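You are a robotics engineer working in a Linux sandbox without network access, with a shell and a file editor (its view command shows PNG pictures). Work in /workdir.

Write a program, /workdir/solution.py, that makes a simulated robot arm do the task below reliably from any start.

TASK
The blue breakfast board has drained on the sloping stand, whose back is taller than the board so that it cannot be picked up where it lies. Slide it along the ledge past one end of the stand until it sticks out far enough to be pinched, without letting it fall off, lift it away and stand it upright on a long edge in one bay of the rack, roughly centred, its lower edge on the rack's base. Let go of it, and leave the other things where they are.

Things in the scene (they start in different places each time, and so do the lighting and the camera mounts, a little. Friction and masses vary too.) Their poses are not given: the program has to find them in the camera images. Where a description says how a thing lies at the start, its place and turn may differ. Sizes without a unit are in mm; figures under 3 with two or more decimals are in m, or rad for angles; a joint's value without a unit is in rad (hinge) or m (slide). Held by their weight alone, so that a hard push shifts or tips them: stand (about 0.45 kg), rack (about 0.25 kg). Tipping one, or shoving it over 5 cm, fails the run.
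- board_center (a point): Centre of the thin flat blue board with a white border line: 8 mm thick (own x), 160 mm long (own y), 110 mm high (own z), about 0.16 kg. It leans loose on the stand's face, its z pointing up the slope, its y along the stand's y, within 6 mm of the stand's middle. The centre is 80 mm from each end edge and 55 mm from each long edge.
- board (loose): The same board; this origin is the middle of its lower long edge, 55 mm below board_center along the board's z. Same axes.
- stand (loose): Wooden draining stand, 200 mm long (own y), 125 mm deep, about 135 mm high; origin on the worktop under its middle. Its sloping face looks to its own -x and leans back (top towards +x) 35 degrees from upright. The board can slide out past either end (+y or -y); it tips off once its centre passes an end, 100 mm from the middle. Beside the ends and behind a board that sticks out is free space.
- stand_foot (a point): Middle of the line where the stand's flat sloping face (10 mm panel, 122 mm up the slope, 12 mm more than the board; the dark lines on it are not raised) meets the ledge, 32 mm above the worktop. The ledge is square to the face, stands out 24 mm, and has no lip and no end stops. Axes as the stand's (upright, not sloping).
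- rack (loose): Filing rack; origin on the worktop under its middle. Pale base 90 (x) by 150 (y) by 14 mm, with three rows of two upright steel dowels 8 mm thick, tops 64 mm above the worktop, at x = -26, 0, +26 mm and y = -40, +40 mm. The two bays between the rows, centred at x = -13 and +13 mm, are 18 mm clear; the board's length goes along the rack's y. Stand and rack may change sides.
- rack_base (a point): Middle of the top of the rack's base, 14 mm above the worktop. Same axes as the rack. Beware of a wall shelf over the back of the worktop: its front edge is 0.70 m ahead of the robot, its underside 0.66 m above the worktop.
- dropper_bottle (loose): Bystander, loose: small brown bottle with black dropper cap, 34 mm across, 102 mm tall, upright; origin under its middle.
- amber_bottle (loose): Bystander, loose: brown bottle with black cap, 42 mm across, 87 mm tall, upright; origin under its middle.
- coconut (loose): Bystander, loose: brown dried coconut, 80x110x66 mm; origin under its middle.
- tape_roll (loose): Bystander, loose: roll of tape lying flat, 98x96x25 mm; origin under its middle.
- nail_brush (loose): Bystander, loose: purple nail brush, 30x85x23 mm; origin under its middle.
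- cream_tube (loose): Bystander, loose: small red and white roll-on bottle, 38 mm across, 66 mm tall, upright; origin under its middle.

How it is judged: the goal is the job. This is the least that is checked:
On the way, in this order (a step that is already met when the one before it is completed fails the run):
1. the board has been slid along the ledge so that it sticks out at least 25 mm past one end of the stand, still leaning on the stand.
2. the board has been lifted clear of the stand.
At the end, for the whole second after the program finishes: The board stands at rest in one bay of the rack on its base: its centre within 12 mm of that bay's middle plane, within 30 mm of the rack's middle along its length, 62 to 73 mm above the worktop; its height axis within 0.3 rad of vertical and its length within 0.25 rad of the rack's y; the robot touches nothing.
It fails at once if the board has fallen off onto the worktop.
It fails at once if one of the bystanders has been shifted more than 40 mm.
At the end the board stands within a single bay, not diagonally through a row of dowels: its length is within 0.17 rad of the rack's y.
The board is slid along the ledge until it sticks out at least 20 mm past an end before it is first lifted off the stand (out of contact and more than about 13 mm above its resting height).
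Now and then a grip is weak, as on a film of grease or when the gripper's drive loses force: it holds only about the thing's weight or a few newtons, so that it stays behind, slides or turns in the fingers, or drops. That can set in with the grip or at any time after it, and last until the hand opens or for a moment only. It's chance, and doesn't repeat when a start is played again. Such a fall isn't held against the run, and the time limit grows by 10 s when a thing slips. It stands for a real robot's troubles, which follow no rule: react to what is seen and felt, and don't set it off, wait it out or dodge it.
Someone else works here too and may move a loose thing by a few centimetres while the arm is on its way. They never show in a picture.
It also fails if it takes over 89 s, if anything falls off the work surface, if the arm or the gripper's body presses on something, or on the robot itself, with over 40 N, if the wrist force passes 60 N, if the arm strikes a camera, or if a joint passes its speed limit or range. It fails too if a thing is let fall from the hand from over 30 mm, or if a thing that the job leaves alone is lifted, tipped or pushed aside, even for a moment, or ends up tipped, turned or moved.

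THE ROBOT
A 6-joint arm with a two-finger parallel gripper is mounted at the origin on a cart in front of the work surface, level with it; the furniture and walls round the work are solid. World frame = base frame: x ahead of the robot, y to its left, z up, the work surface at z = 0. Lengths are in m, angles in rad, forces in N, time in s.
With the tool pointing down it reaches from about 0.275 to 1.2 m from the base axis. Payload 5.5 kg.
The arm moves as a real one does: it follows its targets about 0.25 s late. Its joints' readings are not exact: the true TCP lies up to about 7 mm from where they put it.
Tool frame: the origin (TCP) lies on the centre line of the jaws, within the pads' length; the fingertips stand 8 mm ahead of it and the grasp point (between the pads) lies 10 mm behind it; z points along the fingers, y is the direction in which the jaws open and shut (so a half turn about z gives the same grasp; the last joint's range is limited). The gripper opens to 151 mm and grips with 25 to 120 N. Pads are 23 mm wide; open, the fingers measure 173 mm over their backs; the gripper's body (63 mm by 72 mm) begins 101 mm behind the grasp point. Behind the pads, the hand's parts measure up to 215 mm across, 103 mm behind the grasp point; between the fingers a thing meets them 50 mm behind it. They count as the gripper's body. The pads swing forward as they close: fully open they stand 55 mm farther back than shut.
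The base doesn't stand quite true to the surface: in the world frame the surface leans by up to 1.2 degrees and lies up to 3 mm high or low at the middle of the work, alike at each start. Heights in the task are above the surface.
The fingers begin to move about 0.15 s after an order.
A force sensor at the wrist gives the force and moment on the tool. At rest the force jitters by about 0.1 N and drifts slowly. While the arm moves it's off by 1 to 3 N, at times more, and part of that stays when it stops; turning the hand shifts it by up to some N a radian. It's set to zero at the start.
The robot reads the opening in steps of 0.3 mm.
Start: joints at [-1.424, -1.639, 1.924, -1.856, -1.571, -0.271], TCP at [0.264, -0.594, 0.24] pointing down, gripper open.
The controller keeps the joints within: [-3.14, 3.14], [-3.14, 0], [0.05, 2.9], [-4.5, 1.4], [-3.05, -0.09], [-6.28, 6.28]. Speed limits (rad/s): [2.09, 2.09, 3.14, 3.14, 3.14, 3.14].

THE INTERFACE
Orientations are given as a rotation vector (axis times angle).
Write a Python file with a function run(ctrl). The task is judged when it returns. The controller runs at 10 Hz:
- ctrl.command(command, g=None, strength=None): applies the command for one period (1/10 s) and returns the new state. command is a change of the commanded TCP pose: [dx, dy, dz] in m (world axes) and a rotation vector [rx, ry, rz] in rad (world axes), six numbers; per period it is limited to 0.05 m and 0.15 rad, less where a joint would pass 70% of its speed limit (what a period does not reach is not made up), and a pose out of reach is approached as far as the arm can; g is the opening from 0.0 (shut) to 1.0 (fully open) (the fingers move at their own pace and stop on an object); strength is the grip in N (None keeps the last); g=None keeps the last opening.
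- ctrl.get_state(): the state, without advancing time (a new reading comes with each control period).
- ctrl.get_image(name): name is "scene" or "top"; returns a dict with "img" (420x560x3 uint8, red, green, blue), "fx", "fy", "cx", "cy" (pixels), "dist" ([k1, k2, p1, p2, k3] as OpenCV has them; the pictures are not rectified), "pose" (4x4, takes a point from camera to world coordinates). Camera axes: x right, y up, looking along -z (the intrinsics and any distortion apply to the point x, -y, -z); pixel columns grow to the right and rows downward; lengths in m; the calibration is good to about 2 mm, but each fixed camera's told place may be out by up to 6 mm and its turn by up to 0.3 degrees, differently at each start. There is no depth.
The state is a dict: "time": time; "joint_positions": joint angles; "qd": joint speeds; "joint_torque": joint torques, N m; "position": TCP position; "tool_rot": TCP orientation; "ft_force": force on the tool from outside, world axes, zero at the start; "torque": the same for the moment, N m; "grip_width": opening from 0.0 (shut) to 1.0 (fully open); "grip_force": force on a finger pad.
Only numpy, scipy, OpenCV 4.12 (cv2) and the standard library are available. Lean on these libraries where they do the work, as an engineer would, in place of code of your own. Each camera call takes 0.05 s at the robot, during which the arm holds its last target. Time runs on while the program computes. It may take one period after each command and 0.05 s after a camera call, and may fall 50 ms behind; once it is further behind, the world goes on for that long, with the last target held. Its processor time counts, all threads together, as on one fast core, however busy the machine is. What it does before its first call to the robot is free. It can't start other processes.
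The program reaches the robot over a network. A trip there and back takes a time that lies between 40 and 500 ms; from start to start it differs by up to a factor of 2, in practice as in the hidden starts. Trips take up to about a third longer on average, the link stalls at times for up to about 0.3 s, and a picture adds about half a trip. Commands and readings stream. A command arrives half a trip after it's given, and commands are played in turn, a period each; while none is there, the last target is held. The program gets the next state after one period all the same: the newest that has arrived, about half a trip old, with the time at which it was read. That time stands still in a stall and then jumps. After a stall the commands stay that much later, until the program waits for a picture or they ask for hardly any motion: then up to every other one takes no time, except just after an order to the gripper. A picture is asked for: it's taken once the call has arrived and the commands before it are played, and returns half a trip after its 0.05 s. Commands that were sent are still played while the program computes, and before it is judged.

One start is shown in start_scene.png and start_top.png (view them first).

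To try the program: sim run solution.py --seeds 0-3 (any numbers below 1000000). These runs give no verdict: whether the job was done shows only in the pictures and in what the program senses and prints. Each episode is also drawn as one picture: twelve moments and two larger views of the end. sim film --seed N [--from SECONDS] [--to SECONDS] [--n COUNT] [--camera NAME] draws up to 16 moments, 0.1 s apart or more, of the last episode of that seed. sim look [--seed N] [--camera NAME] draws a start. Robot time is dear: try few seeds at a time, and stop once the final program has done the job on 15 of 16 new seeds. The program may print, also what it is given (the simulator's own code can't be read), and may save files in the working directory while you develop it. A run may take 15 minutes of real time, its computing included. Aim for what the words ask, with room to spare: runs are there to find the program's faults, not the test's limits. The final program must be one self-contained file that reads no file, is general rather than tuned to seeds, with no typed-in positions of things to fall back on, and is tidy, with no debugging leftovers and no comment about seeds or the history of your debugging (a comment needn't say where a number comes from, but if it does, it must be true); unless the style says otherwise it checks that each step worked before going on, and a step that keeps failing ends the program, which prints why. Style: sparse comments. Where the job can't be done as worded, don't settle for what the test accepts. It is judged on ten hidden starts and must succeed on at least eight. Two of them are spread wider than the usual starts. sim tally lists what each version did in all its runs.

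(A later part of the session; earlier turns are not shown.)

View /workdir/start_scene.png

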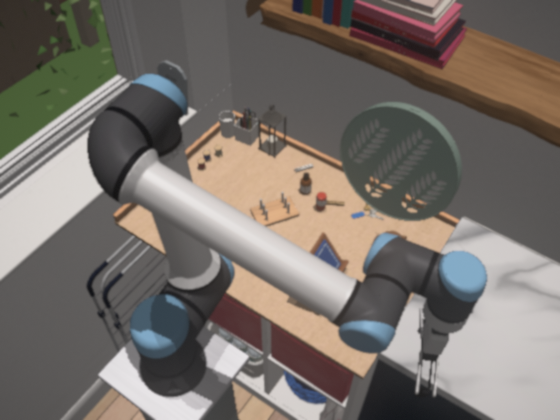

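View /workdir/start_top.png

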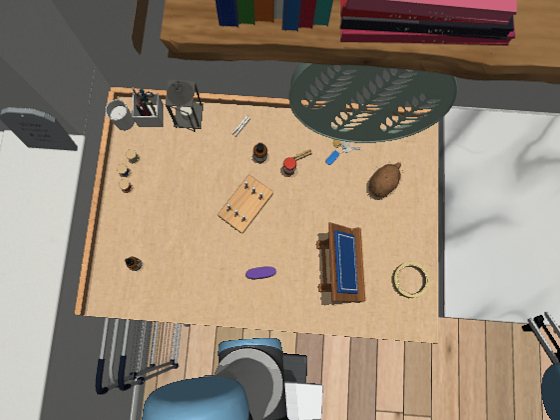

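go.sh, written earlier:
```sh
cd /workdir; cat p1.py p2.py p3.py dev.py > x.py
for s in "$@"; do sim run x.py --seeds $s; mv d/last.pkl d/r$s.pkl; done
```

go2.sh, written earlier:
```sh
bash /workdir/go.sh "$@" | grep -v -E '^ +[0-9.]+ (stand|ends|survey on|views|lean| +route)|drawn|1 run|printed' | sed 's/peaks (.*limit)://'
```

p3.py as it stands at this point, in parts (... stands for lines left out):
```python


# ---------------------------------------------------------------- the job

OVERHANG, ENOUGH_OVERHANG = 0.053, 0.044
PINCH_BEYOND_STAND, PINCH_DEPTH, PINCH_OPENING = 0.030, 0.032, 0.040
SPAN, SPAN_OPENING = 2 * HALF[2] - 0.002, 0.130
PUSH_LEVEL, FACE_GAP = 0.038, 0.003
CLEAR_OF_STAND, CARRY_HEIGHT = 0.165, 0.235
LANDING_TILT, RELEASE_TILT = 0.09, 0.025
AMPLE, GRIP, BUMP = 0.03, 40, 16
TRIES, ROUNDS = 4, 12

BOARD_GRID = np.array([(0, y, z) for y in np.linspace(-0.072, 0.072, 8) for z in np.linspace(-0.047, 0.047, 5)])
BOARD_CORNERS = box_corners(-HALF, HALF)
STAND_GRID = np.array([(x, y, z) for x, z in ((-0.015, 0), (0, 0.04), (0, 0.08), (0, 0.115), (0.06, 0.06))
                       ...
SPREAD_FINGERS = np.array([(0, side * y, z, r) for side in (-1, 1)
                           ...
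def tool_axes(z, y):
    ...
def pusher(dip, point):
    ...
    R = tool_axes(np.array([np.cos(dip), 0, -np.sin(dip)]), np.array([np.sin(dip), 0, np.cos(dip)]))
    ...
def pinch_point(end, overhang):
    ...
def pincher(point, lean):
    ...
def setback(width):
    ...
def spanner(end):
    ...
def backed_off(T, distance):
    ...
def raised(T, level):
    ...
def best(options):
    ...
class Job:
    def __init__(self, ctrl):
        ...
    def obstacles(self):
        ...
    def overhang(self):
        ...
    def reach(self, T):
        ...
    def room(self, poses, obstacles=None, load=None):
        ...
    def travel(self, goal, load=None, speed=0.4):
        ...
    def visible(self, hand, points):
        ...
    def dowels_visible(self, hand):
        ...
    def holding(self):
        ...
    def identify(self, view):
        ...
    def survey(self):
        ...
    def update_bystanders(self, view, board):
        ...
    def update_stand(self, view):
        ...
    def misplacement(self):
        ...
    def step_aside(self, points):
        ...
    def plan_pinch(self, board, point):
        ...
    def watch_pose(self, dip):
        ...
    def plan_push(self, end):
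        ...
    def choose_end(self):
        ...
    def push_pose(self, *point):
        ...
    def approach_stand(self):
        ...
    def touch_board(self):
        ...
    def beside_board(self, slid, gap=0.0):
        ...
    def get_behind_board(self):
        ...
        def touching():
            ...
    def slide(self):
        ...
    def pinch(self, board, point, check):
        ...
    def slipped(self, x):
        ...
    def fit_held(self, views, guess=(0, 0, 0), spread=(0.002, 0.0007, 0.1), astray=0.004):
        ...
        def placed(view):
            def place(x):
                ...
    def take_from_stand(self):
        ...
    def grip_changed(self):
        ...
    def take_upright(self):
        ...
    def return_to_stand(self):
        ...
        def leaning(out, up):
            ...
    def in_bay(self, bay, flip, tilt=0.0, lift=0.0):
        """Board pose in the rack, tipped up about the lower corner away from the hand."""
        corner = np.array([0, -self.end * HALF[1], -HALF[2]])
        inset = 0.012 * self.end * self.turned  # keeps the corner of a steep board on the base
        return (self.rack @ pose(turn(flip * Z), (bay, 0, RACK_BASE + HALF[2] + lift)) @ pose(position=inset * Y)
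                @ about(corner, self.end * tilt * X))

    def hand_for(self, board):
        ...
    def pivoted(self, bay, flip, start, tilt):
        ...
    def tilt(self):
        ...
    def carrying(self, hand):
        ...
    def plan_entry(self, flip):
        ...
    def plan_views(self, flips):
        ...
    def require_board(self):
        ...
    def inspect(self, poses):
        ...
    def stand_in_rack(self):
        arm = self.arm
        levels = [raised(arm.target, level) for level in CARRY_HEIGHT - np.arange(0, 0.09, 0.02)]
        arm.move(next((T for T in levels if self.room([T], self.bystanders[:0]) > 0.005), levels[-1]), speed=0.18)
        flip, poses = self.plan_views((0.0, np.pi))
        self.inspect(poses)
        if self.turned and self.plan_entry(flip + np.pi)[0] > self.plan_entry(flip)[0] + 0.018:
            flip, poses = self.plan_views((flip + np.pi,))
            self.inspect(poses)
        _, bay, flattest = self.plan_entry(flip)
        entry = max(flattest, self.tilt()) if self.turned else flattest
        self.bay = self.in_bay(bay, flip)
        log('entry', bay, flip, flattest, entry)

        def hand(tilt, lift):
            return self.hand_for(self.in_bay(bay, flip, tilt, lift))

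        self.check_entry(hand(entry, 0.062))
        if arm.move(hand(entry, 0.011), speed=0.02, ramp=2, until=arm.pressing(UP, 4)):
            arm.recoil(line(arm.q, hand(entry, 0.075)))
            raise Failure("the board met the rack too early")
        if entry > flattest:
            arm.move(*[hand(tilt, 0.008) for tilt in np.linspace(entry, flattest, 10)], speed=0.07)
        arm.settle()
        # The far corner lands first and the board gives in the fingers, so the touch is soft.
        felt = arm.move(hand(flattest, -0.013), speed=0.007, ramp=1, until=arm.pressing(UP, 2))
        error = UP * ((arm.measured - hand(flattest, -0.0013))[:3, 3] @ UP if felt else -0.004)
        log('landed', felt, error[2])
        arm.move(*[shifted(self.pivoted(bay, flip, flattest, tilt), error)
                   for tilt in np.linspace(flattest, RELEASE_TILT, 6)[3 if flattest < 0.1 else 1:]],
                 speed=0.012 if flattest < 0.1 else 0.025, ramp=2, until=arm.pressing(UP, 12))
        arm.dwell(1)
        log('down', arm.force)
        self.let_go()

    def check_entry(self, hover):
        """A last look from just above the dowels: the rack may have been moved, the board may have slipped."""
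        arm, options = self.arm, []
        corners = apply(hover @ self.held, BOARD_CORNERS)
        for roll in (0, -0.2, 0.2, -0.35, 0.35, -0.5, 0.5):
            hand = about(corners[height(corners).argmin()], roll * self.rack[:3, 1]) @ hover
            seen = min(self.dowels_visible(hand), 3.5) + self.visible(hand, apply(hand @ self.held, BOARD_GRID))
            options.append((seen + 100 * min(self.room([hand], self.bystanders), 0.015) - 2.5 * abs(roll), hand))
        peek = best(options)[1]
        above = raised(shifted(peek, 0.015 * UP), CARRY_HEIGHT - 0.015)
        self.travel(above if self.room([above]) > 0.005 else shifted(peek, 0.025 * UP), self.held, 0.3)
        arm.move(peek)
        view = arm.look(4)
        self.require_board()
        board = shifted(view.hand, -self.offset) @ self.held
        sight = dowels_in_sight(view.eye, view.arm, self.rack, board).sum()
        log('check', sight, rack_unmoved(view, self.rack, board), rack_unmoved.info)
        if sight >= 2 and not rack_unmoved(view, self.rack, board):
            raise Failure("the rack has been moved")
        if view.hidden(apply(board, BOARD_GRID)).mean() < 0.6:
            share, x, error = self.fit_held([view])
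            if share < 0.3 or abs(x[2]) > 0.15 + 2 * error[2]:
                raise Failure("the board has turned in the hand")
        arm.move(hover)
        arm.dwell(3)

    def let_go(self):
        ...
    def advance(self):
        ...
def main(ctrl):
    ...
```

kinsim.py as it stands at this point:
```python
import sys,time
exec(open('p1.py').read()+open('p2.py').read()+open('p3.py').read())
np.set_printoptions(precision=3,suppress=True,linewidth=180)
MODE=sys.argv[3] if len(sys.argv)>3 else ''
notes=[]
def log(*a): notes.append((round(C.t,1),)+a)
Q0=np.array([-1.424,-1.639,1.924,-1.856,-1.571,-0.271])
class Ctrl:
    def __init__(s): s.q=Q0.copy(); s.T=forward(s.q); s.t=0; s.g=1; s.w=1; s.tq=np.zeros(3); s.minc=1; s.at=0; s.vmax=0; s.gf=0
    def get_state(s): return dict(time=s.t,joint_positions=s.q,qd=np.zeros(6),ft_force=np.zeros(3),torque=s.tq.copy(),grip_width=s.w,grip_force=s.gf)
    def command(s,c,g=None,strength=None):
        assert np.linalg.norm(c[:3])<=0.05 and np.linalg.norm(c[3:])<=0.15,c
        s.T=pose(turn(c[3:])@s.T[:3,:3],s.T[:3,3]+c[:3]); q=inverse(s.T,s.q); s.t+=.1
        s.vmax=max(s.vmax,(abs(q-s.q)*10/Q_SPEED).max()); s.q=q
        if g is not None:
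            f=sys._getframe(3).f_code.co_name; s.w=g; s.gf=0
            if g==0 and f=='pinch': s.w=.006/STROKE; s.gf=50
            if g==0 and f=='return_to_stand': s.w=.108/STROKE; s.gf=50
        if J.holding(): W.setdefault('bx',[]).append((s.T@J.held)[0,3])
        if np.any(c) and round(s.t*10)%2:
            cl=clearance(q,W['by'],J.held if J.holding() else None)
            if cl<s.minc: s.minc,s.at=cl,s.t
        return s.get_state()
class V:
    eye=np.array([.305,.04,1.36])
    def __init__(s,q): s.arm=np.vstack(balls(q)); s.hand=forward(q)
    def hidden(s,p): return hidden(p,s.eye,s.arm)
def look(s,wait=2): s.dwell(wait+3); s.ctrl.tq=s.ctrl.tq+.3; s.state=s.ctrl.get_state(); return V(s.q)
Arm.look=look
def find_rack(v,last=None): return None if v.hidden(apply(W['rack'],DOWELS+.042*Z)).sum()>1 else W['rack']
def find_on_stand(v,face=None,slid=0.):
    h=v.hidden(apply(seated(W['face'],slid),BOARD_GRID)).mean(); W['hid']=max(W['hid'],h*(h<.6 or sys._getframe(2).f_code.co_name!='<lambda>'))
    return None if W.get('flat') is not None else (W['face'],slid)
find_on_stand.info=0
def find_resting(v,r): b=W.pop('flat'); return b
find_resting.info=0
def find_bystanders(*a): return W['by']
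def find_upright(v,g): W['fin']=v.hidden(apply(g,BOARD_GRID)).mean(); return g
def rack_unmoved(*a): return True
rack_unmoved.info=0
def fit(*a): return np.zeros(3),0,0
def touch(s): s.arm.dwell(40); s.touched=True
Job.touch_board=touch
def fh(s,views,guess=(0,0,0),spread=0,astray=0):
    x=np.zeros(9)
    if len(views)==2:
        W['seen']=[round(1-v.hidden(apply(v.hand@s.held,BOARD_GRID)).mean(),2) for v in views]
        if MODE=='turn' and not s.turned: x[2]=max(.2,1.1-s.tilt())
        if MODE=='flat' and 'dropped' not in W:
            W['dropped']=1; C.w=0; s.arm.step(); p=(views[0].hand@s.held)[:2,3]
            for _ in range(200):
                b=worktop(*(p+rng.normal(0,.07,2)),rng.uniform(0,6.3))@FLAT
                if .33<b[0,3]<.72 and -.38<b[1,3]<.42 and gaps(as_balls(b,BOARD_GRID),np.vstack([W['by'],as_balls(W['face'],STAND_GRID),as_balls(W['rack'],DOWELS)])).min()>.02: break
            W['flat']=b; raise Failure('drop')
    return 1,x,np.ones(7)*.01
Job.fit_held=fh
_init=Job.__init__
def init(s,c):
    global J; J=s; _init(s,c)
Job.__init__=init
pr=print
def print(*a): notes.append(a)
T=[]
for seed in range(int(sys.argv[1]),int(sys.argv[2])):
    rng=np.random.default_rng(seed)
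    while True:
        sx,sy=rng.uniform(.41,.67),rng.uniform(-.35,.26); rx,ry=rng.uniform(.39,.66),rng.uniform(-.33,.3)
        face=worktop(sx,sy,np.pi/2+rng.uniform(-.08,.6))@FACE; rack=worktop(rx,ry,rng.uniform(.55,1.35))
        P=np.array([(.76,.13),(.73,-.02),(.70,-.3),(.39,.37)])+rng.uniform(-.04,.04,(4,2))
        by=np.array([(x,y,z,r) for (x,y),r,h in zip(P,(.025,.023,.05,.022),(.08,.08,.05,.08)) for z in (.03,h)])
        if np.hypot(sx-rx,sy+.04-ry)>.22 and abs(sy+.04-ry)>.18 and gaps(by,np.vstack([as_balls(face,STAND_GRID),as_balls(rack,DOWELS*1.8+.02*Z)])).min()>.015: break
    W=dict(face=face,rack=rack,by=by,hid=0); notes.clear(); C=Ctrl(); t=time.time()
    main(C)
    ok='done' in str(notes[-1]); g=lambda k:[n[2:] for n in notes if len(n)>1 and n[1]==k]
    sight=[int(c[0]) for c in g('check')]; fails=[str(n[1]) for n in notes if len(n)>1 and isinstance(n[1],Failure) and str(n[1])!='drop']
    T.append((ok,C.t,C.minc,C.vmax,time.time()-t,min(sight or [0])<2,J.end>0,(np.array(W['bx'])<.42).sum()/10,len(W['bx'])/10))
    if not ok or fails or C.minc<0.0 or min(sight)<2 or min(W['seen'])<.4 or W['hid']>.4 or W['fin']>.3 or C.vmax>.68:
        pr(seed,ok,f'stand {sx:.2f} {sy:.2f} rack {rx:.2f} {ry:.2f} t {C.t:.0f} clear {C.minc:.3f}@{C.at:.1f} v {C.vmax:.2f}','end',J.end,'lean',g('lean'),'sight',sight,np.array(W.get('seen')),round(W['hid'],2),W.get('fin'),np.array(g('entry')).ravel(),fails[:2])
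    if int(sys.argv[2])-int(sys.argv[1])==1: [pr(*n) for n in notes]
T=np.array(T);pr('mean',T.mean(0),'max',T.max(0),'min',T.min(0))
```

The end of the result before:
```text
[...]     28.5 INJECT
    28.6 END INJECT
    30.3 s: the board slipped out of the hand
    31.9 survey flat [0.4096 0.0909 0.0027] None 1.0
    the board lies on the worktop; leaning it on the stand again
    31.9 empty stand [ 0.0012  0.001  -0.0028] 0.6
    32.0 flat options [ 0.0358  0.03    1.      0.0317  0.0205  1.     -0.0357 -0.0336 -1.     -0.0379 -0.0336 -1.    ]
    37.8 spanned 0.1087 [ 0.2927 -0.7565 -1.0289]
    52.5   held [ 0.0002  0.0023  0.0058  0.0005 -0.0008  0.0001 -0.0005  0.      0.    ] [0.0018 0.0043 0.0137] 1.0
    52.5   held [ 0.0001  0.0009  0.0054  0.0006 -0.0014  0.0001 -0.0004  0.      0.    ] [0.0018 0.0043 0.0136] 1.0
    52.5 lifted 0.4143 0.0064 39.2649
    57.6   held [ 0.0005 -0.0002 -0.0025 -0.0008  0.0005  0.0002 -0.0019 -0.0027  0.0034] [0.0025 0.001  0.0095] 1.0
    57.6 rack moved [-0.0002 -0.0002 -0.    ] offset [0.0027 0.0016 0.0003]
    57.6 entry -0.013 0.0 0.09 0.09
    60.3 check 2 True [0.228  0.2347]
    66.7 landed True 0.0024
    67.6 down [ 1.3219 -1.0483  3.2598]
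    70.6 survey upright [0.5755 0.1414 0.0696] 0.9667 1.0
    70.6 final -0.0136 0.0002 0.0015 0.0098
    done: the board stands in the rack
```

```bash
cd /workdir; python3 - <<'E'
s=open('p3.py').read()
a=s.index("        # The far corner lands first"); b=s.index("    def check_entry")
s=s[:a]+'''        # The far corner lands first and the board gives in the fingers, so the touch is soft.
        felt = arm.move(hand(flattest, -0.017 if self.turned else -0.013), speed=0.007, ramp=1, until=arm.pressing(UP, 2))
        error = UP * ((arm.measured - hand(flattest, -0.0013))[:3, 3] @ UP if felt else -0.004)
        log('landed', felt, error[2])
        if flattest > 0.3:
            arm.step(g=LIGHT_HOLD / STROKE)
            tilts, speed = np.linspace(flattest, RELEASE_TILT, 10), 0.04
        else:
            tilts, speed = [RELEASE_TILT], 0.012
        arm.move(*[shifted(self.pivoted(bay, flip, flattest, tilt), error) for tilt in tilts], speed=speed, ramp=2,
                 until=None if flattest > 0.3 else arm.pressing(UP, 12))
        arm.dwell(1)
        log('down', arm.force)
        self.let_go()

'''+s[b:]
s=s.replace("inset = 0.012 *","inset = 0.009 *").replace("SPAN, SPAN_OPENING =","LIGHT_HOLD = 2 * HALF[0] - 0.0001\nSPAN, SPAN_OPENING =")
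open('p3.py','w').write(s)
s=open('kinsim.py').read()
s=s.replace("def fit(*a)","def likeliest(*a): return 0\ndef fit(*a)").replace("fails=[str(n[1]) for n in notes if len(n)>1 and isinstance(n[1],Failure) and str(n[1])!='drop']","fails=[n[0] for n in notes if len(n)==1 and ' s: ' in n[0] and 'drop' not in n[0]]")
s=s.replace("    return 1,x,np.ones(7)*.01","    return 1,x,np.ones(7)*.01")
open('kinsim.py','w').write(s)
E
export OMP_NUM_THREADS=1; python3 kinsim.py 2 3 flat | tail -22 | cut -c1-200; python3 kinsim.py 0 30 turn | cut -c1-220; unset OMP_NUM_THREADS
f(){ echo "$2" > inj.txt; echo "== $2"; bash go2.sh $1 | grep -v -E 'overhang|held|offset \[.*\] -?0' | cut -c1-170; }; f 3 "('blip',4,0.8,7.92)"
```

```text
44.0 stand 0.0 0.073 0
44.0 s: a pose is out of the arm's reach
44.3    route 5 -0.027821243271792955 0.024999999999999998 0.003853842852632263
46.1 survey on the stand [ 0.358 -0.286  0.083] None 0
46.1 lean 0.0
46.5    route 5 0.024999999999999998 -0.027821243271792622 0.0038538428526323325
48.7 stand 0.0 0.073 0
48.7 s: a pose is out of the arm's reach
49.0    route 5 -0.027821243271792622 0.024999999999999998 0.003853842852632041
50.8 survey on the stand [ 0.358 -0.286  0.083] None 0
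50.8 lean 0.0
51.2    route 5 0.024999999999999998 -0.027821243271792622 0.003853842852632041
53.4 stand 0.0 0.073 0
53.4 s: a pose is out of the arm's reach
53.7    route 5 -0.027821243271792955 0.024999999999999998 0.003853842852632263
55.5 survey on the stand [ 0.358 -0.286  0.083] None 0
55.5 lean 0.0
55.9    route 5 0.024999999999999998 -0.027821243271792622 0.0038538428526323325
58.1 stand 0.0 0.073 0
58.1 s: a pose is out of the arm's reach
stopped: a pose is out of the arm's reach
mean [ 0.    58.1   -0.023  0.526  1.847  1.     1.     0.     7.5  ] max [ 0.    58.1   -0.023  0.526  1.847  1.     1.     0.     7.5  ] min [ 0.    58.1   -0.023  0.526  1.847  1.     1.     0.    
1 True stand 0.45 0.24 rack 0.53 -0.26 t 45 clear -0.016@33.7 v 0.53 end 1 lean [(0.0,)] sight [6] [0.85 0.72] 0.12 0.0 [-0.013  0.     0.84   1.1  ] []
3 True stand 0.43 -0.21 rack 0.61 0.04 t 48 clear -0.021@36.9 v 0.54 end -1 lean [(0.0,)] sight [4] [0.62 0.5 ] 0.1 0.0 [0.013 3.142 0.24  1.1  ] []
21 True stand 0.63 0.08 rack 0.45 -0.21 t 48 clear -0.003@10.3 v 0.41 end 1 lean [(0.0,)] sight [5] [0.78 0.45] 0.2 0.0 [-0.013  3.142  0.39   1.1  ] []
24 True stand 0.46 0.14 rack 0.53 -0.20 t 45 clear -0.006@37.7 v 0.53 end -1 lean [(0.0,)] sight [6] [0.82 0.72] 0.08 0.0 [-0.013  3.142  0.99   1.1  ] []
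mean [ 1.    44.35   0.022  0.512  0.955  0.     0.467  2.767 21.687] max [ 1.    49.3    0.067  0.544  1.294  0.     1.    12.3   26.7  ] min [ 1.    41.1   -0.021  0.414  0.727  0.     0.     0.    18.8  ]
== ('blip',4,0.8,7.92)
seed 3: ran (45.24 s, 0.66 s of it while the program computed)
   {'wrist_N': 5.16, 'joint_speed': 0.52}; upsets: ['rack was moved 25 mm at 2.5 s']
    26.5 lifted 0.4391 0.0064 14.6193
    28.6 s: the grip was weak as the board was lifted
    28.8 INJECT
    29.6 END INJECT
    34.7 s: cannot find the board anywhere it could be taken from
    37.8 s: cannot find the board anywhere it could be taken from
    40.8 s: cannot find the board anywhere it could be taken from
    43.8 s: cannot find the board anywhere it could be taken from
    stopped: cannot find the board anywhere it could be taken from
```

```bash
cd /workdir && cat p1.py
```

```bash
cd /workdir && cat p2.py; cat dev.py; cat go.sh go2.sh
```

```bash
cd /workdir && sed -n 1,330p p3.py
```

```bash
cd /workdir && sed -n '331,$p' p3.py; sim tally
```

```text
"""Slide the board off the draining stand, pinch it and stand it in the rack."""
import itertools
from collections import Counter

import cv2
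import numpy as np
from scipy.ndimage import gaussian_filter1d, map_coordinates
from scipy.optimize import least_squares, minimize
from scipy.spatial.distance import cdist
from scipy.spatial.transform import Rotation

X, Y, Z = np.eye(3)

# Things. The board and the stand's face share axes: x into the face, y along, z up the slope.
LEAN = np.radians(35)
HALF = np.array([0.004, 0.080, 0.055])
BOARD_RIM = HALF * [(0, y, z) for y in np.linspace(-1, 1, 7) for z in np.linspace(-1, 1, 5) if 1 in (abs(y), abs(z))]
FOOT_HEIGHT = 0.032
STAND_END = 0.100
STAND_BOXES = [((0.0, -0.1, -0.008), (0.010, 0.1, 0.122)), ((-0.024, -0.1, -0.008), (0.0, 0.1, 0.0))]
SEAT = np.array([-HALF[0], 0.0, HALF[2]])
DOWELS = np.array([(x, y, 0.0) for x in (-0.026, 0.0, 0.026) for y in (-0.04, 0.04)])
DOWEL_TOP, DOWEL_SEEN, RACK_BASE, BAY = 0.064, 0.042, 0.014, 0.013

# The cell: the worktop's plane in the robot's frame (measured by touch), shelf and walls.
WORKTOP_HEIGHT, WORKTOP_SLOPE = -0.0065, np.array([0.016, -0.0152])
MID_WORKTOP = np.array([0.54, 0.03])
SHELF_X, SHELF_Z, BACK_WALL_X, LEFT_WALL_Y = 0.695, 0.655, 0.87, 0.515
SILL_Z, WINDOW_END_X, WINDOW_Y = 0.19, 0.66, 0.64
WOOD_WARMTH = 0.81

# Arm (UR10e) and gripper.
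DH_D = (0.181, 0.0, 0.0, 0.174, 0.120, 0.3917)
DH_A = (0.0, -0.613, -0.571, 0.0, 0.0, 0.0)
DH_ALPHA = (np.pi / 2, 0.0, 0.0, np.pi / 2, -np.pi / 2, 0.0)
Q_MIN = np.array([-3.14, -3.14, 0.05, -4.5, -3.05, -6.28])
Q_MAX = np.array([3.14, 0.0, 2.9, 1.4, -0.09, 6.28])
Q_SPEED = np.array([2.09, 2.09, 3.14, 3.14, 3.14, 3.14])
STROKE, FINGER_ARM = 0.151, 0.080
TIP = np.array([0.012, 0.012, 0.009])  # a corner of the shut fingertips


class Failure(Exception):
    """A step did not work; the job starts again from what the cameras then show."""


def turn(vector):
    return Rotation.from_rotvec(vector).as_matrix()


def pose(rotation=np.eye(3), position=(0, 0, 0)):
    T = np.eye(4)
    T[:3, :3], T[:3, 3] = rotation, position
    return T


def apply(T, points):
    return np.asarray(points) @ T[:3, :3].T + T[:3, 3]


def shifted(T, offset):
    return pose(T[:3, :3], T[:3, 3] + offset)


def about(point, vector):
    R = turn(vector)
    return pose(R, point - R @ point)


def rotvec(R):
    return Rotation.from_matrix(R).as_rotvec()


def inv(T):
    return np.linalg.inv(T)


# ---------------------------------------------------------------- arm model

def link(i, angle):
    c, s, ca, sa = np.cos(angle), np.sin(angle), np.cos(DH_ALPHA[i]), np.sin(DH_ALPHA[i])
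    return np.array([[c, -s * ca, s * sa, DH_A[i] * c], [s, c * ca, -c * sa, DH_A[i] * s],
                     [0, sa, ca, DH_D[i]], [0, 0, 0, 1]])


BASE = pose(turn(np.pi * Z))
TOOL = pose(turn(-np.pi / 2 * Z))


def frames(q):
    return list(itertools.accumulate((link(i, a) for i, a in enumerate(q)), np.matmul, initial=BASE))


def forward(q):
    return frames(q)[-1] @ TOOL


def inverse(T, near):
    """Elbow-up joint angles for a tool pose, or None if there are none within the limits."""
    T = BASE @ T @ TOOL.T
    wrist = T[:3, 3] - DH_D[5] * T[:3, 2]
    radius = np.hypot(*wrist[:2])
    if radius <= DH_D[3]:
        return None
    q1 = np.arctan2(wrist[1], wrist[0]) + np.pi - np.arcsin(DH_D[3] / radius)
    across = np.array([np.sin(q1), -np.cos(q1), 0]) @ T[:3, :3]
    q5 = -np.arccos(np.clip(across[2], -1, 1))
    q6 = np.arctan2(across[1], -across[0])
    planar = inv(link(0, q1)) @ T @ inv(link(4, q5) @ link(5, q6))
    x, y = planar[:2, 3]
    cos3 = (x * x + y * y - DH_A[1] ** 2 - DH_A[2] ** 2) / (2 * DH_A[1] * DH_A[2])
    if abs(cos3) > 1:
        return None
    q3 = np.arccos(cos3)
    q2 = np.arctan2(-y, -x) - np.arctan2(-DH_A[2] * np.sin(q3), -DH_A[1] - DH_A[2] * cos3)
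    q4 = np.arctan2(planar[1, 0], planar[0, 0]) - q2 - q3
    q = np.array([q1, q2, q3, q4, q5, q6])
    middle = np.append((Q_MIN + Q_MAX)[:5] / 2, near[5])
    q = middle + (q - middle + np.pi) % (2 * np.pi) - np.pi
    return q if np.all((q > Q_MIN + 0.05) & (q < Q_MAX - 0.05)) else None


HAND_BALLS = np.array([(0, 0, -0.008, 0.02), (0, 0, -0.032, 0.022)]
                      + [(0, y, z, 0.022) for y in (-0.022, 0.022) for z in (-0.06, -0.085, -0.11)]
                      + [(0, 0, z, 0.047) for z in np.arange(-0.14, -0.42, -0.03)])


def balls(q):
    """The arm as rows of (x, y, z, radius): base and upper arm, forearm and wrist, hand."""
    def rod(a, b, radius, count):
        return np.c_[np.linspace(a, b, count), np.full(count, radius)]

    F = frames(q)
    o, side = [T[:3, 3] for T in F], F[1][:3, 2]
    inner = np.vstack([rod(o[0], o[1], 0.095, 3), rod(o[1], o[1] + 0.18 * side, 0.095, 3),
                       rod(o[1] + 0.176 * side, o[2] + 0.176 * side, 0.066, 12),
                       rod(o[2] + 0.03 * side, o[2] + 0.18 * side, 0.078, 4)])
    outer = np.vstack([rod(o[2] + 0.039 * side, o[3] + 0.039 * side, 0.05, 16), rod(o[3] + 0.02 * side, o[4], 0.055, 5),
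                       rod(o[4] - 0.025 * F[4][:3, 2], o[5], 0.053, 5)])
    return inner, outer, np.c_[apply(F[6] @ TOOL, HAND_BALLS[:, :3]), HAND_BALLS[:, 3]]


def as_balls(T, points, radius=0.01):
    return np.c_[apply(T, points), np.broadcast_to(radius, len(points))]


def gaps(a, b):
    return cdist(a[:, :3], b[:, :3]) - a[:, 3:] - b[:, 3]


def clearance(q, obstacles, load=None):
    """Least distance of the arm and a held board from the arm, the furniture and obstacles (as balls)."""
    inner, outer, hand = balls(q)
    if load is not None:
        hand = np.vstack([as_balls(forward(q) @ load, BOARD_RIM, 0.005), hand])
    x, y, z, r = np.vstack([inner, outer, hand]).T
    shelf = np.hypot(np.maximum(SHELF_X - x, 0), np.maximum(SHELF_Z - z, 0))
    left = np.hypot(np.maximum(LEFT_WALL_Y - y, 0), np.maximum(np.minimum(z - SILL_Z, WINDOW_END_X - x), 0))
    walls = np.min([shelf, left, BACK_WALL_X - x, WINDOW_Y - y], axis=0) - r
    return min(walls.min(), gaps(np.vstack([outer[-11:], hand]), inner).min(), gaps(hand[:-6], outer[:16]).min(),
               gaps(np.vstack([outer, hand]), obstacles).min(initial=1.0))


def hidden(points, eye, arm):
    rays, centres = points - eye, arm[:, :3] - eye
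    length = np.linalg.norm(rays, axis=1, keepdims=True)
    along = rays @ centres.T / length
    near = np.clip(along, 0, length)
    return ((centres ** 2).sum(1) - 2 * near * along + near ** 2 < (arm[:, 3] + 0.004) ** 2).any(1)


def behind_board(points, eye, board):
    start, size = apply(inv(board), eye), HALF + 0.004
    rays = apply(inv(board), points) - start + 1e-12
    cuts = np.array([(-size - start) / rays, (size - start) / rays])
    return cuts.min(0).max(1) < np.minimum(cuts.max(0).min(1), 1)


# ---------------------------------------------------------------- vision

WORKTOP = pose(turn([WORKTOP_SLOPE[1], -WORKTOP_SLOPE[0], 0]), WORKTOP_HEIGHT * Z)
UP = WORKTOP[:3, 2]
FACE = pose(turn(LEAN * Y), FOOT_HEIGHT * Z)
FLAT = pose(turn(np.pi / 2 * Y), HALF[0] * Z)


def worktop(x, y, yaw):
    return WORKTOP @ pose(turn(yaw * Z), (x, y, 0.0))


def height(points):
    return (points - WORKTOP[:3, 3]) @ UP


class View:
    def __init__(self, shot, q):
        self.arm, self.hand = np.vstack(balls(q)), forward(q)
        self.K = np.array([[shot["fx"], 0, shot["cx"]], [0, shot["fy"], shot["cy"]], [0, 0, 1]])
        self.dist = np.array(shot["dist"], float)
        self.R = np.asarray(shot["pose"])[:3, :3] * [1, -1, -1]
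        self.eye = np.asarray(shot["pose"])[:3, 3]
        self.red, self.green, self.blue = cv2.split(shot["img"].astype(np.float32))
        # Shadows leave the tint alone: positive on the board, zero on steel, negative on wood.
        self.tint = (self.blue - self.red) / (self.blue + self.red + 4)
        wood = (self.tint < -0.1) & (self.red > np.median(self.red[self.tint < -0.1]))
        self.table_tint = float(np.median(self.tint[wood]))
        self.excess = self.blue - self.red * (1 + self.table_tint) / (1 - self.table_tint)
        free = (self.green > 0.85 * self.red).astype(np.uint8)
        radii = self.K[0, 0] * self.arm[:, 3] / ((self.arm[:, :3] - self.eye) @ self.R[:, 2])
        for centre, radius in zip(self.project(self.arm[:, :3]), radii):
            cv2.circle(free, np.round(centre).astype(int), int(radius), 0, -1)
        # Haze on the lens can make a shaded side of the board dark grey.
        grey = (self.excess > 8) & (self.red < 0.7 * np.median(self.red[wood]))
        self.board_masks = [cv2.morphologyEx(free & mask, cv2.MORPH_CLOSE, np.ones((3, 3), np.uint8))
                            for mask in (self.tint > 0.03, grey | (self.tint > 0.03))]

    def project(self, points):
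        c = (np.asarray(points) - self.eye) @ self.R
        xy = c[..., :2] / c[..., 2:]
        r2 = (xy ** 2).sum(-1, keepdims=True)
        k1, k2, _, _, k3 = self.dist
        return xy * (1 + r2 * (k1 + r2 * (k2 + r2 * k3))) * np.diag(self.K)[:2] + self.K[:2, 2]

    def on_plane(self, pixels, level):
        xy = cv2.undistortPoints(np.array(pixels, float).reshape(-1, 1, 2), self.K, self.dist)[:, 0]
        rays = np.c_[xy, np.ones(len(xy))] @ self.R.T
        return self.eye + rays * (level - height(self.eye)) / (rays @ UP)[:, None]

    def hidden(self, points):
        return hidden(points, self.eye, self.arm)


def sample(image, pixels):
    return map_coordinates(image, [pixels[..., 1], pixels[..., 0]], order=1, mode="nearest")


def outline(low, high, eye):
    """Points and tangents on the silhouette of a box, and the box's middle."""
    bounds = np.array([low, high])
    facing = np.array([eye < bounds[0], eye > bounds[1]])
    points, tangents = [], []
    for axis, i, j in itertools.product(range(3), (0, 1), (0, 1)):
        a, b = (axis + 1) % 3, (axis + 2) % 3
        if facing[i, a] != facing[j, b]:
            length = high[axis] - low[axis]
            margin = min(0.006, 0.4 * length)
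            for along in np.linspace(low[axis] + margin, high[axis] - margin, max(2, int(length / 0.0045))):
                point = np.empty(3)
                point[[axis, a, b]] = along, bounds[i, a], bounds[j, b]
                points.append(point)
                tangents.append(np.eye(3)[axis])
    return np.array(points), np.array(tangents), bounds.mean(0)


def profiles(view, T, points, tangents, middle, reach):
    """Pixel positions on short lines that cross a contour outwards."""
    pixels = view.project(apply(T, points))
    along = view.project(apply(T, points + 0.001 * tangents)) - pixels
    normals = along[:, ::-1] * [1, -1] / np.linalg.norm(along, axis=1, keepdims=True)
    normals *= np.sign(((pixels - view.project(apply(T, middle))) * normals).sum(1))[:, None]
    steps = np.arange(-reach - 2, reach + 2.01, 0.25)
    return pixels, normals, steps, pixels[:, None] + steps[:, None] * normals[:, None]


def peaks(response, steps):
    best = response[:, 8:-8].argmax(1) + 8
    rows = np.arange(len(best))
    left, top, right = (response[rows, best + k] for k in (-1, 0, 1))
    real = (top >= left) & (top >= right) & (top > 0)
    return best, steps[best] + 0.125 * (right - left) / np.maximum(2 * top - left - right, 1e-9), real


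def contour(view, T, box, image, accept, reach, skip_axis=None):
    """Where `image` rises outwards near the outline of a box at pose T, as matches for fit()."""
    points, tangents, middle = outline(*box, apply(inv(T), view.eye))
    shown = ~view.hidden(apply(T, points))
    if skip_axis is not None:
        shown &= tangents[:, skip_axis] == 0
    pixels, normals, steps, lines = profiles(view, T, points, tangents, middle, reach)
    best, offset, good = peaks(gaussian_filter1d(sample(image, lines), 2.5, order=1, mode="nearest"), steps)
    rows = np.arange(len(best))
    good &= shown & accept(lines[rows, best - 6], lines[rows, best + 8])
    return points[good], normals[good], (pixels + offset[:, None] * normals)[good], shown.sum()


def board_contour(view, T, reach):
    def accept(inside, outside):
        tint = sample(view.tint, inside)
        return (tint > view.table_tint + 0.06) & (sample(view.tint, outside) < np.minimum(tint - 0.05, 0.04))

    return [contour(view, T, (-HALF, HALF), view.red - view.blue, accept, reach)]


def stand_contour(view, T, reach, skip_axis=1):
    def accept(inside, outside):
        return ((sample(view.excess, inside) < sample(view.excess, outside) - 6)
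                & (abs(sample(view.tint, outside) - view.table_tint) < 0.07))

    return [contour(view, T, box, view.excess, accept, reach, skip_axis) for box in STAND_BOXES]


def find_fingertip(view, hand):
    """How far along its own x the black tip of the shut hand is seen from `hand`, or None."""
    steps = np.arange(-0.034, 0.0341, 0.001)
    tip = np.array([[(x, TIP[1], z) for x in steps] for z in (0.004, 0.0, -0.004)])
    colour = abs(view.blue - view.red) + 0.5 * np.maximum(view.blue, view.red)
    profile = np.log(sample(colour, view.project(apply(hand, tip))) + 10).mean(0)
    windows = np.lib.stride_tricks.sliding_window_view(profile, 35)
    sides = np.array([windows[:, :5].mean(1), windows[:, -5:].mean(1)]) - windows[:, 7:-7].mean(1)
    best = (sides.sum(0) + sides.min(0)).argmax()
    find_fingertip.info = sides[:, best]
    return steps[best + 17] if sides[:, best].min() > 0.15 else None


def fit(parts, spread, reaches=(7, 3, 2)):
    """Fits parameters (zero at the guess) to parts given as (view, contour finder, pose function).

    Returns the parameters, their standard errors and the share of the visible contour that fits.
    One more, hidden, parameter takes up the blur that makes an outline look too large or small.
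    """
    def misses(x):
        return np.concatenate([((view.project(apply(place(x[:-1]), points)) - seen) * normals).sum(1) - x[-1]
                               for view, place, points, normals, seen, _ in matches])

    spread = np.append(spread, 0.25)
    x = np.zeros(len(spread))
    for reach in reaches:
        matches = [(view, place, *match) for view, find, place in parts for match in find(view, place(x[:-1]), reach)]
        if sum(len(match[2]) for match in matches) < 6:
            return x[:-1], spread[:-1], 0.0
        result = least_squares(lambda u: np.append(misses(x + u * spread), 0.7 * (x / spread + u)), 0 * x, ftol=1e-3,
                               loss=lambda z: robust(z, len(x), reach > 2), f_scale=0.15 * reach + 0.3, max_nfev=12)
        x = x + result.x * spread
    error = np.sqrt(np.diag(np.linalg.inv(result.jac.T @ result.jac))) * spread
    return x[:-1], error[:-1], (abs(misses(x)) < 0.8).sum() / sum(match[5] for match in matches)


def robust(z, priors, gentle):
    """Loss for least_squares that discounts outliers but leaves the trailing priors quadratic."""
    t = 1 + z
    rho = np.array([2 * (t ** 0.5 - 1), t ** -0.5, 0 * t] if gentle else [np.log(t), 1 / t, 0 * t])
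    rho[0, -priors:], rho[1, -priors:] = z[-priors:], 1
    return rho


def blue_patches(view, level):
    """Middles of the board-sized blue patches over the worktop, were they at that height."""
    for border in itertools.chain(*(cv2.findContours(mask, cv2.RETR_EXTERNAL, cv2.CHAIN_APPROX_NONE)[0]
                                    for mask in view.board_masks)):
        if 60 < cv2.contourArea(border) < 4000:
            points = view.on_plane(border[:, 0], level)
            (x, y), size, _ = cv2.minAreaRect(points[:, :2].astype(np.float32))
            if 0.2 < x < 0.9 and abs(y) < 0.55 and 0.07 < max(size) < 0.24:
                yield np.array([x, y])


def likeliest(view, poses):
    """Index of the board pose that has most blue just inside its rim and least just outside."""
    points = np.vstack([BOARD_RIM * (1 - 0.006 / HALF), 0.5 * BOARD_RIM, BOARD_RIM * (1 + 0.012 / HALF)])
    poses = np.asarray(poses)
    pixels = view.project(points @ poses[:, :3, :3].transpose(0, 2, 1) + poses[:, None, :3, 3])
    return (sample(cv2.blur(np.float32(sum(view.board_masks)), (3, 3)), pixels) @ np.repeat([1, 0.5, -1], len(BOARD_RIM))).argmax()


def search(view, resting, middle):
    """Coarse board pose near a patch, over all headings of a board that rests in a given way."""
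    headings = np.array([worktop(0, 0, yaw) @ resting for yaw in np.radians(np.arange(0, 360, 8))])
    headings[:, :2, 3] = middle
    headings[:, 2, 3] = worktop(*middle, 0)[2, 3] + resting[2, 3]
    steps = np.array([pose(np.zeros((3, 3)), (x, y, 0)) - pose(np.zeros((3, 3)))
                      for x, y in itertools.product(np.linspace(-0.02, 0.02, 5), repeat=2)])
    poses = (headings[:, None] + steps).reshape(-1, 4, 4)
    return poses[likeliest(view, poses)]


def nudged(T, x):
    """T moved over the worktop by x[:2] and turned on it by x[2]."""
    return pose(turn(x[2] * UP) @ T[:3, :3], T[:3, 3] + WORKTOP[:3, :2] @ x[:2])


def fit_resting(view, board):
    """Refines a board's place and heading: (share that fits, pose)."""
    x, error, share = fit([(view, board_contour, lambda x: nudged(board, x))], (0.02, 0.02, 0.2))
    return share * (error[:2].max() < 0.003), nudged(board, x)


def find_upright(view, guess):
    """A board that stands on a long edge near the guess, perhaps leaning, or None."""
    fits = []
    for side, along in [(0, 0), (0.012, 0), (-0.012, 0), (0, 0.03), (0, -0.03), (0.028, 0), (-0.028, 0)]:
        def place(x):
            return guess @ pose(turn(x[2] * Z), (side + x[0], along + x[1], 0)) @ about(-HALF[2] * Z, x[3] * Y)

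        x, error, share = fit([(view, board_contour, place)], (0.008, 0.02, 0.08, 0.12))
        fits.append((share * (error[1] < 0.005), place(x)))
        if fits[-1][0] > 0.75:
            break
    share, board = max(fits, key=lambda f: f[0])
    find_upright.info = share
    return board if share > 0.5 else None


def find_resting(view, resting, guess=None):
    fits = [] if guess is None else [fit_resting(view, guess)]
    for middle in blue_patches(view, resting[2, 3]):
        if fits and fits[-1][0] > 0.85:
            break
        fits.append(fit_resting(view, search(view, resting, middle)))
    share, board = max(fits, key=lambda f: f[0], default=(0, None))
    find_resting.info = share
    return board if share > 0.7 else None


def seated(face, slid):
    return face @ pose(position=SEAT + slid * Y)


def find_on_stand(view, face=None, slid=0.0):
    """The stand's face pose and how far the board is slid from its middle, or None."""
    board = find_resting(view, seated(FACE, 0), None if face is None else seated(face, slid))
    if board is None:
        return None
    fits = []
    for guess in (slid, 0.0, -0.035, 0.035, -0.07, 0.07):
        x, _, share = fit([(view, stand_contour, lambda x: board @ inv(seated(np.eye(4), guess + x[0])))], [0.02])
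        fits.append((share, guess + x[0]))
        if share > 0.5:
            break
    share, slid = max(fits)
    find_on_stand.info = find_resting.info, share
    return (board @ inv(seated(np.eye(4), slid)), slid) if share > 0.25 else None


def box_corners(low, high):
    return np.array(list(itertools.product(*zip(low, high))))


def find_bystanders(view, face, board, rack):
    """Everything else that stands out from the worktop, as columns of balls."""
    wood = abs(view.tint - view.table_tint) < 0.02
    warmth = view.green / (view.red + 1)
    brown = (warmth < min(np.median(warmth[wood]), WOOD_WARMTH) - 0.025) & (view.green < 0.8 * np.median(view.green[wood]))
    mask = (brown | (abs(view.tint - view.table_tint) > 0.07)).astype(np.uint8)
    purple = ((view.tint > 0) & (view.green < 0.85 * view.red)).astype(np.uint8)
    mask[cv2.dilate(purple, np.ones((5, 5), np.uint8)) > 0] = 0
    base = face @ inv(FACE)
    stand = np.vstack([apply(face, box_corners((-0.028, -0.105, -0.014), (0.014, 0.105, 0.128))[[0, 2, 4, 5, 6, 7]]),
                       apply(face, box_corners((-0.004, -0.105, 0), (0, 0.105, 0.128))),
                       apply(base, box_corners((-0.035, -0.085, 0), (0.11, 0.085, 0.02)))])
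    for points in (stand, apply(board, box_corners(-HALF - 0.005, HALF + 0.005)),
                   apply(rack, box_corners((-0.05, -0.08, 0), (0.05, 0.08, 0.04)))):
        cv2.fillConvexPoly(mask, cv2.convexHull(np.round(view.project(points)).astype(np.int32)), 0)
    for operation, size in ((cv2.MORPH_CLOSE, 3), (cv2.MORPH_OPEN, 5)):
        mask = cv2.morphologyEx(mask, operation, np.ones((size, size), np.uint8))
    points = view.on_plane(np.argwhere(mask[::4, ::4])[:, ::-1] * 4, 0.04)
    points = points[(abs(points[:, 0] - 0.58) < 0.29) & (abs(points[:, 1] - 0.03) < 0.44)]
    points = points[~view.hidden(points)]
    points = np.vstack([points, points + 0.025 * UP, points + 0.05 * UP])
    return np.c_[points, np.full(len(points), 0.01)]


def dowel_map(view):
    spots = cv2.morphologyEx(np.minimum(view.tint, 0.05), cv2.MORPH_TOPHAT, np.ones((6, 6), np.uint8))
    return np.maximum(spots - 0.04, 0)


def find_rack(view, last=None):
    """Rack pose from its six steel dowels, or None; looks only near the last pose if there is one."""
    spots, cell, pad = dowel_map(view), 0.0025, 20
    low, high = ((0.22, -0.5), (0.84, 0.55)) if last is None else (last[:2, 3] - 0.15, last[:2, 3] + 0.15)
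    xs, ys = (np.arange(a, b, cell) for a, b in zip(low, high))
    grid = np.stack(np.meshgrid(xs, ys, DOWEL_SEEN, indexing="ij"), -1)[:, :, 0]
    pixels = view.project(apply(WORKTOP, grid)).astype(np.float32)
    flat = cv2.remap(cv2.GaussianBlur(spots, (0, 0), 1.0), pixels[..., 0], pixels[..., 1], cv2.INTER_LINEAR)
    flat = np.sqrt(np.minimum(flat, 0.07))

    def at(points):
        return [flat[pad + i:len(xs) - pad + i, pad + j:len(ys) - pad + j]
                for i, j, _ in np.round(points / cell).astype(int)]

    bare = np.vstack([DOWELS * [1, 0.4, 1], [(-0.02, 0, 0), (0.02, 0, 0)]])
    best = (-1.0,)
    yaws = np.arange(0, np.pi, 0.07) if last is None else np.arctan2(last[1, 0], last[0, 0]) + np.arange(-7, 8) * 0.07
    for yaw in yaws:
        R = turn(yaw * Z)
        dowels = at(DOWELS @ R.T)
        score = sum(dowels) + 3 * np.minimum.reduce(dowels) - sum(at(bare @ R.T))
        i, j = np.unravel_index(score.argmax(), score.shape)
        best = max(best, (score[i, j], xs[pad + i], ys[pad + j], yaw))
    if best[0] < 1.7:
        return None

    def predicted(x):
        return view.project(apply(worktop(*x), DOWELS + DOWEL_SEEN * Z))

    x = np.array(best[1:])
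    window = np.stack(np.meshgrid(*[np.arange(-7, 7.1, 0.5)] * 2), -1).reshape(-1, 2)
    for _ in range(3):
        foot, top = (view.project(apply(worktop(*x), DOWELS + z * Z))[:, None] for z in (RACK_BASE, DOWEL_TOP))
        pixels, axis = predicted(x)[:, None] + window, top - foot
        share = np.clip(((pixels - foot) * axis).sum(-1) / ((axis ** 2).sum(-1) + 1e-9), 0, 1)
        weight = sample(spots, pixels) * (np.linalg.norm(pixels - foot - share[..., None] * axis, axis=-1) < 3.2) + 1e-9
        seen = (pixels * weight[..., None]).sum(1) / weight.sum(1)[:, None]
        result = least_squares(lambda x: (predicted(x) - seen).ravel(), x, loss="soft_l1", f_scale=0.4)
        x = result.x
    find_rack.info = best[0], abs(result.fun).max(), x
    rack = worktop(*x)
    return None if abs(result.fun).max() > 0.7 or view.hidden(apply(rack, DOWELS + DOWEL_SEEN * Z)).sum() > 1 else rack


def dowels_in_sight(eye, arm, rack, board):
    ends = [apply(rack, DOWELS + z * Z) for z in (0.045, DOWEL_TOP)]
    return ~np.any([hidden(points, eye, arm) | behind_board(points, eye, board) for points in ends], axis=0)


def rack_unmoved(view, rack, board):
    """Whether at least two dowels are in sight and all of those are where they were."""
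    spots = cv2.dilate(dowel_map(view), np.ones((2, 2), np.uint8))
    seen = sample(spots, view.project(apply(rack, DOWELS + 0.055 * Z)) + 0.5)
    seen = seen[dowels_in_sight(view.eye, view.arm, rack, board)]
    rack_unmoved.info = seen
    return len(seen) >= 2 and seen.min() > 0.04
```

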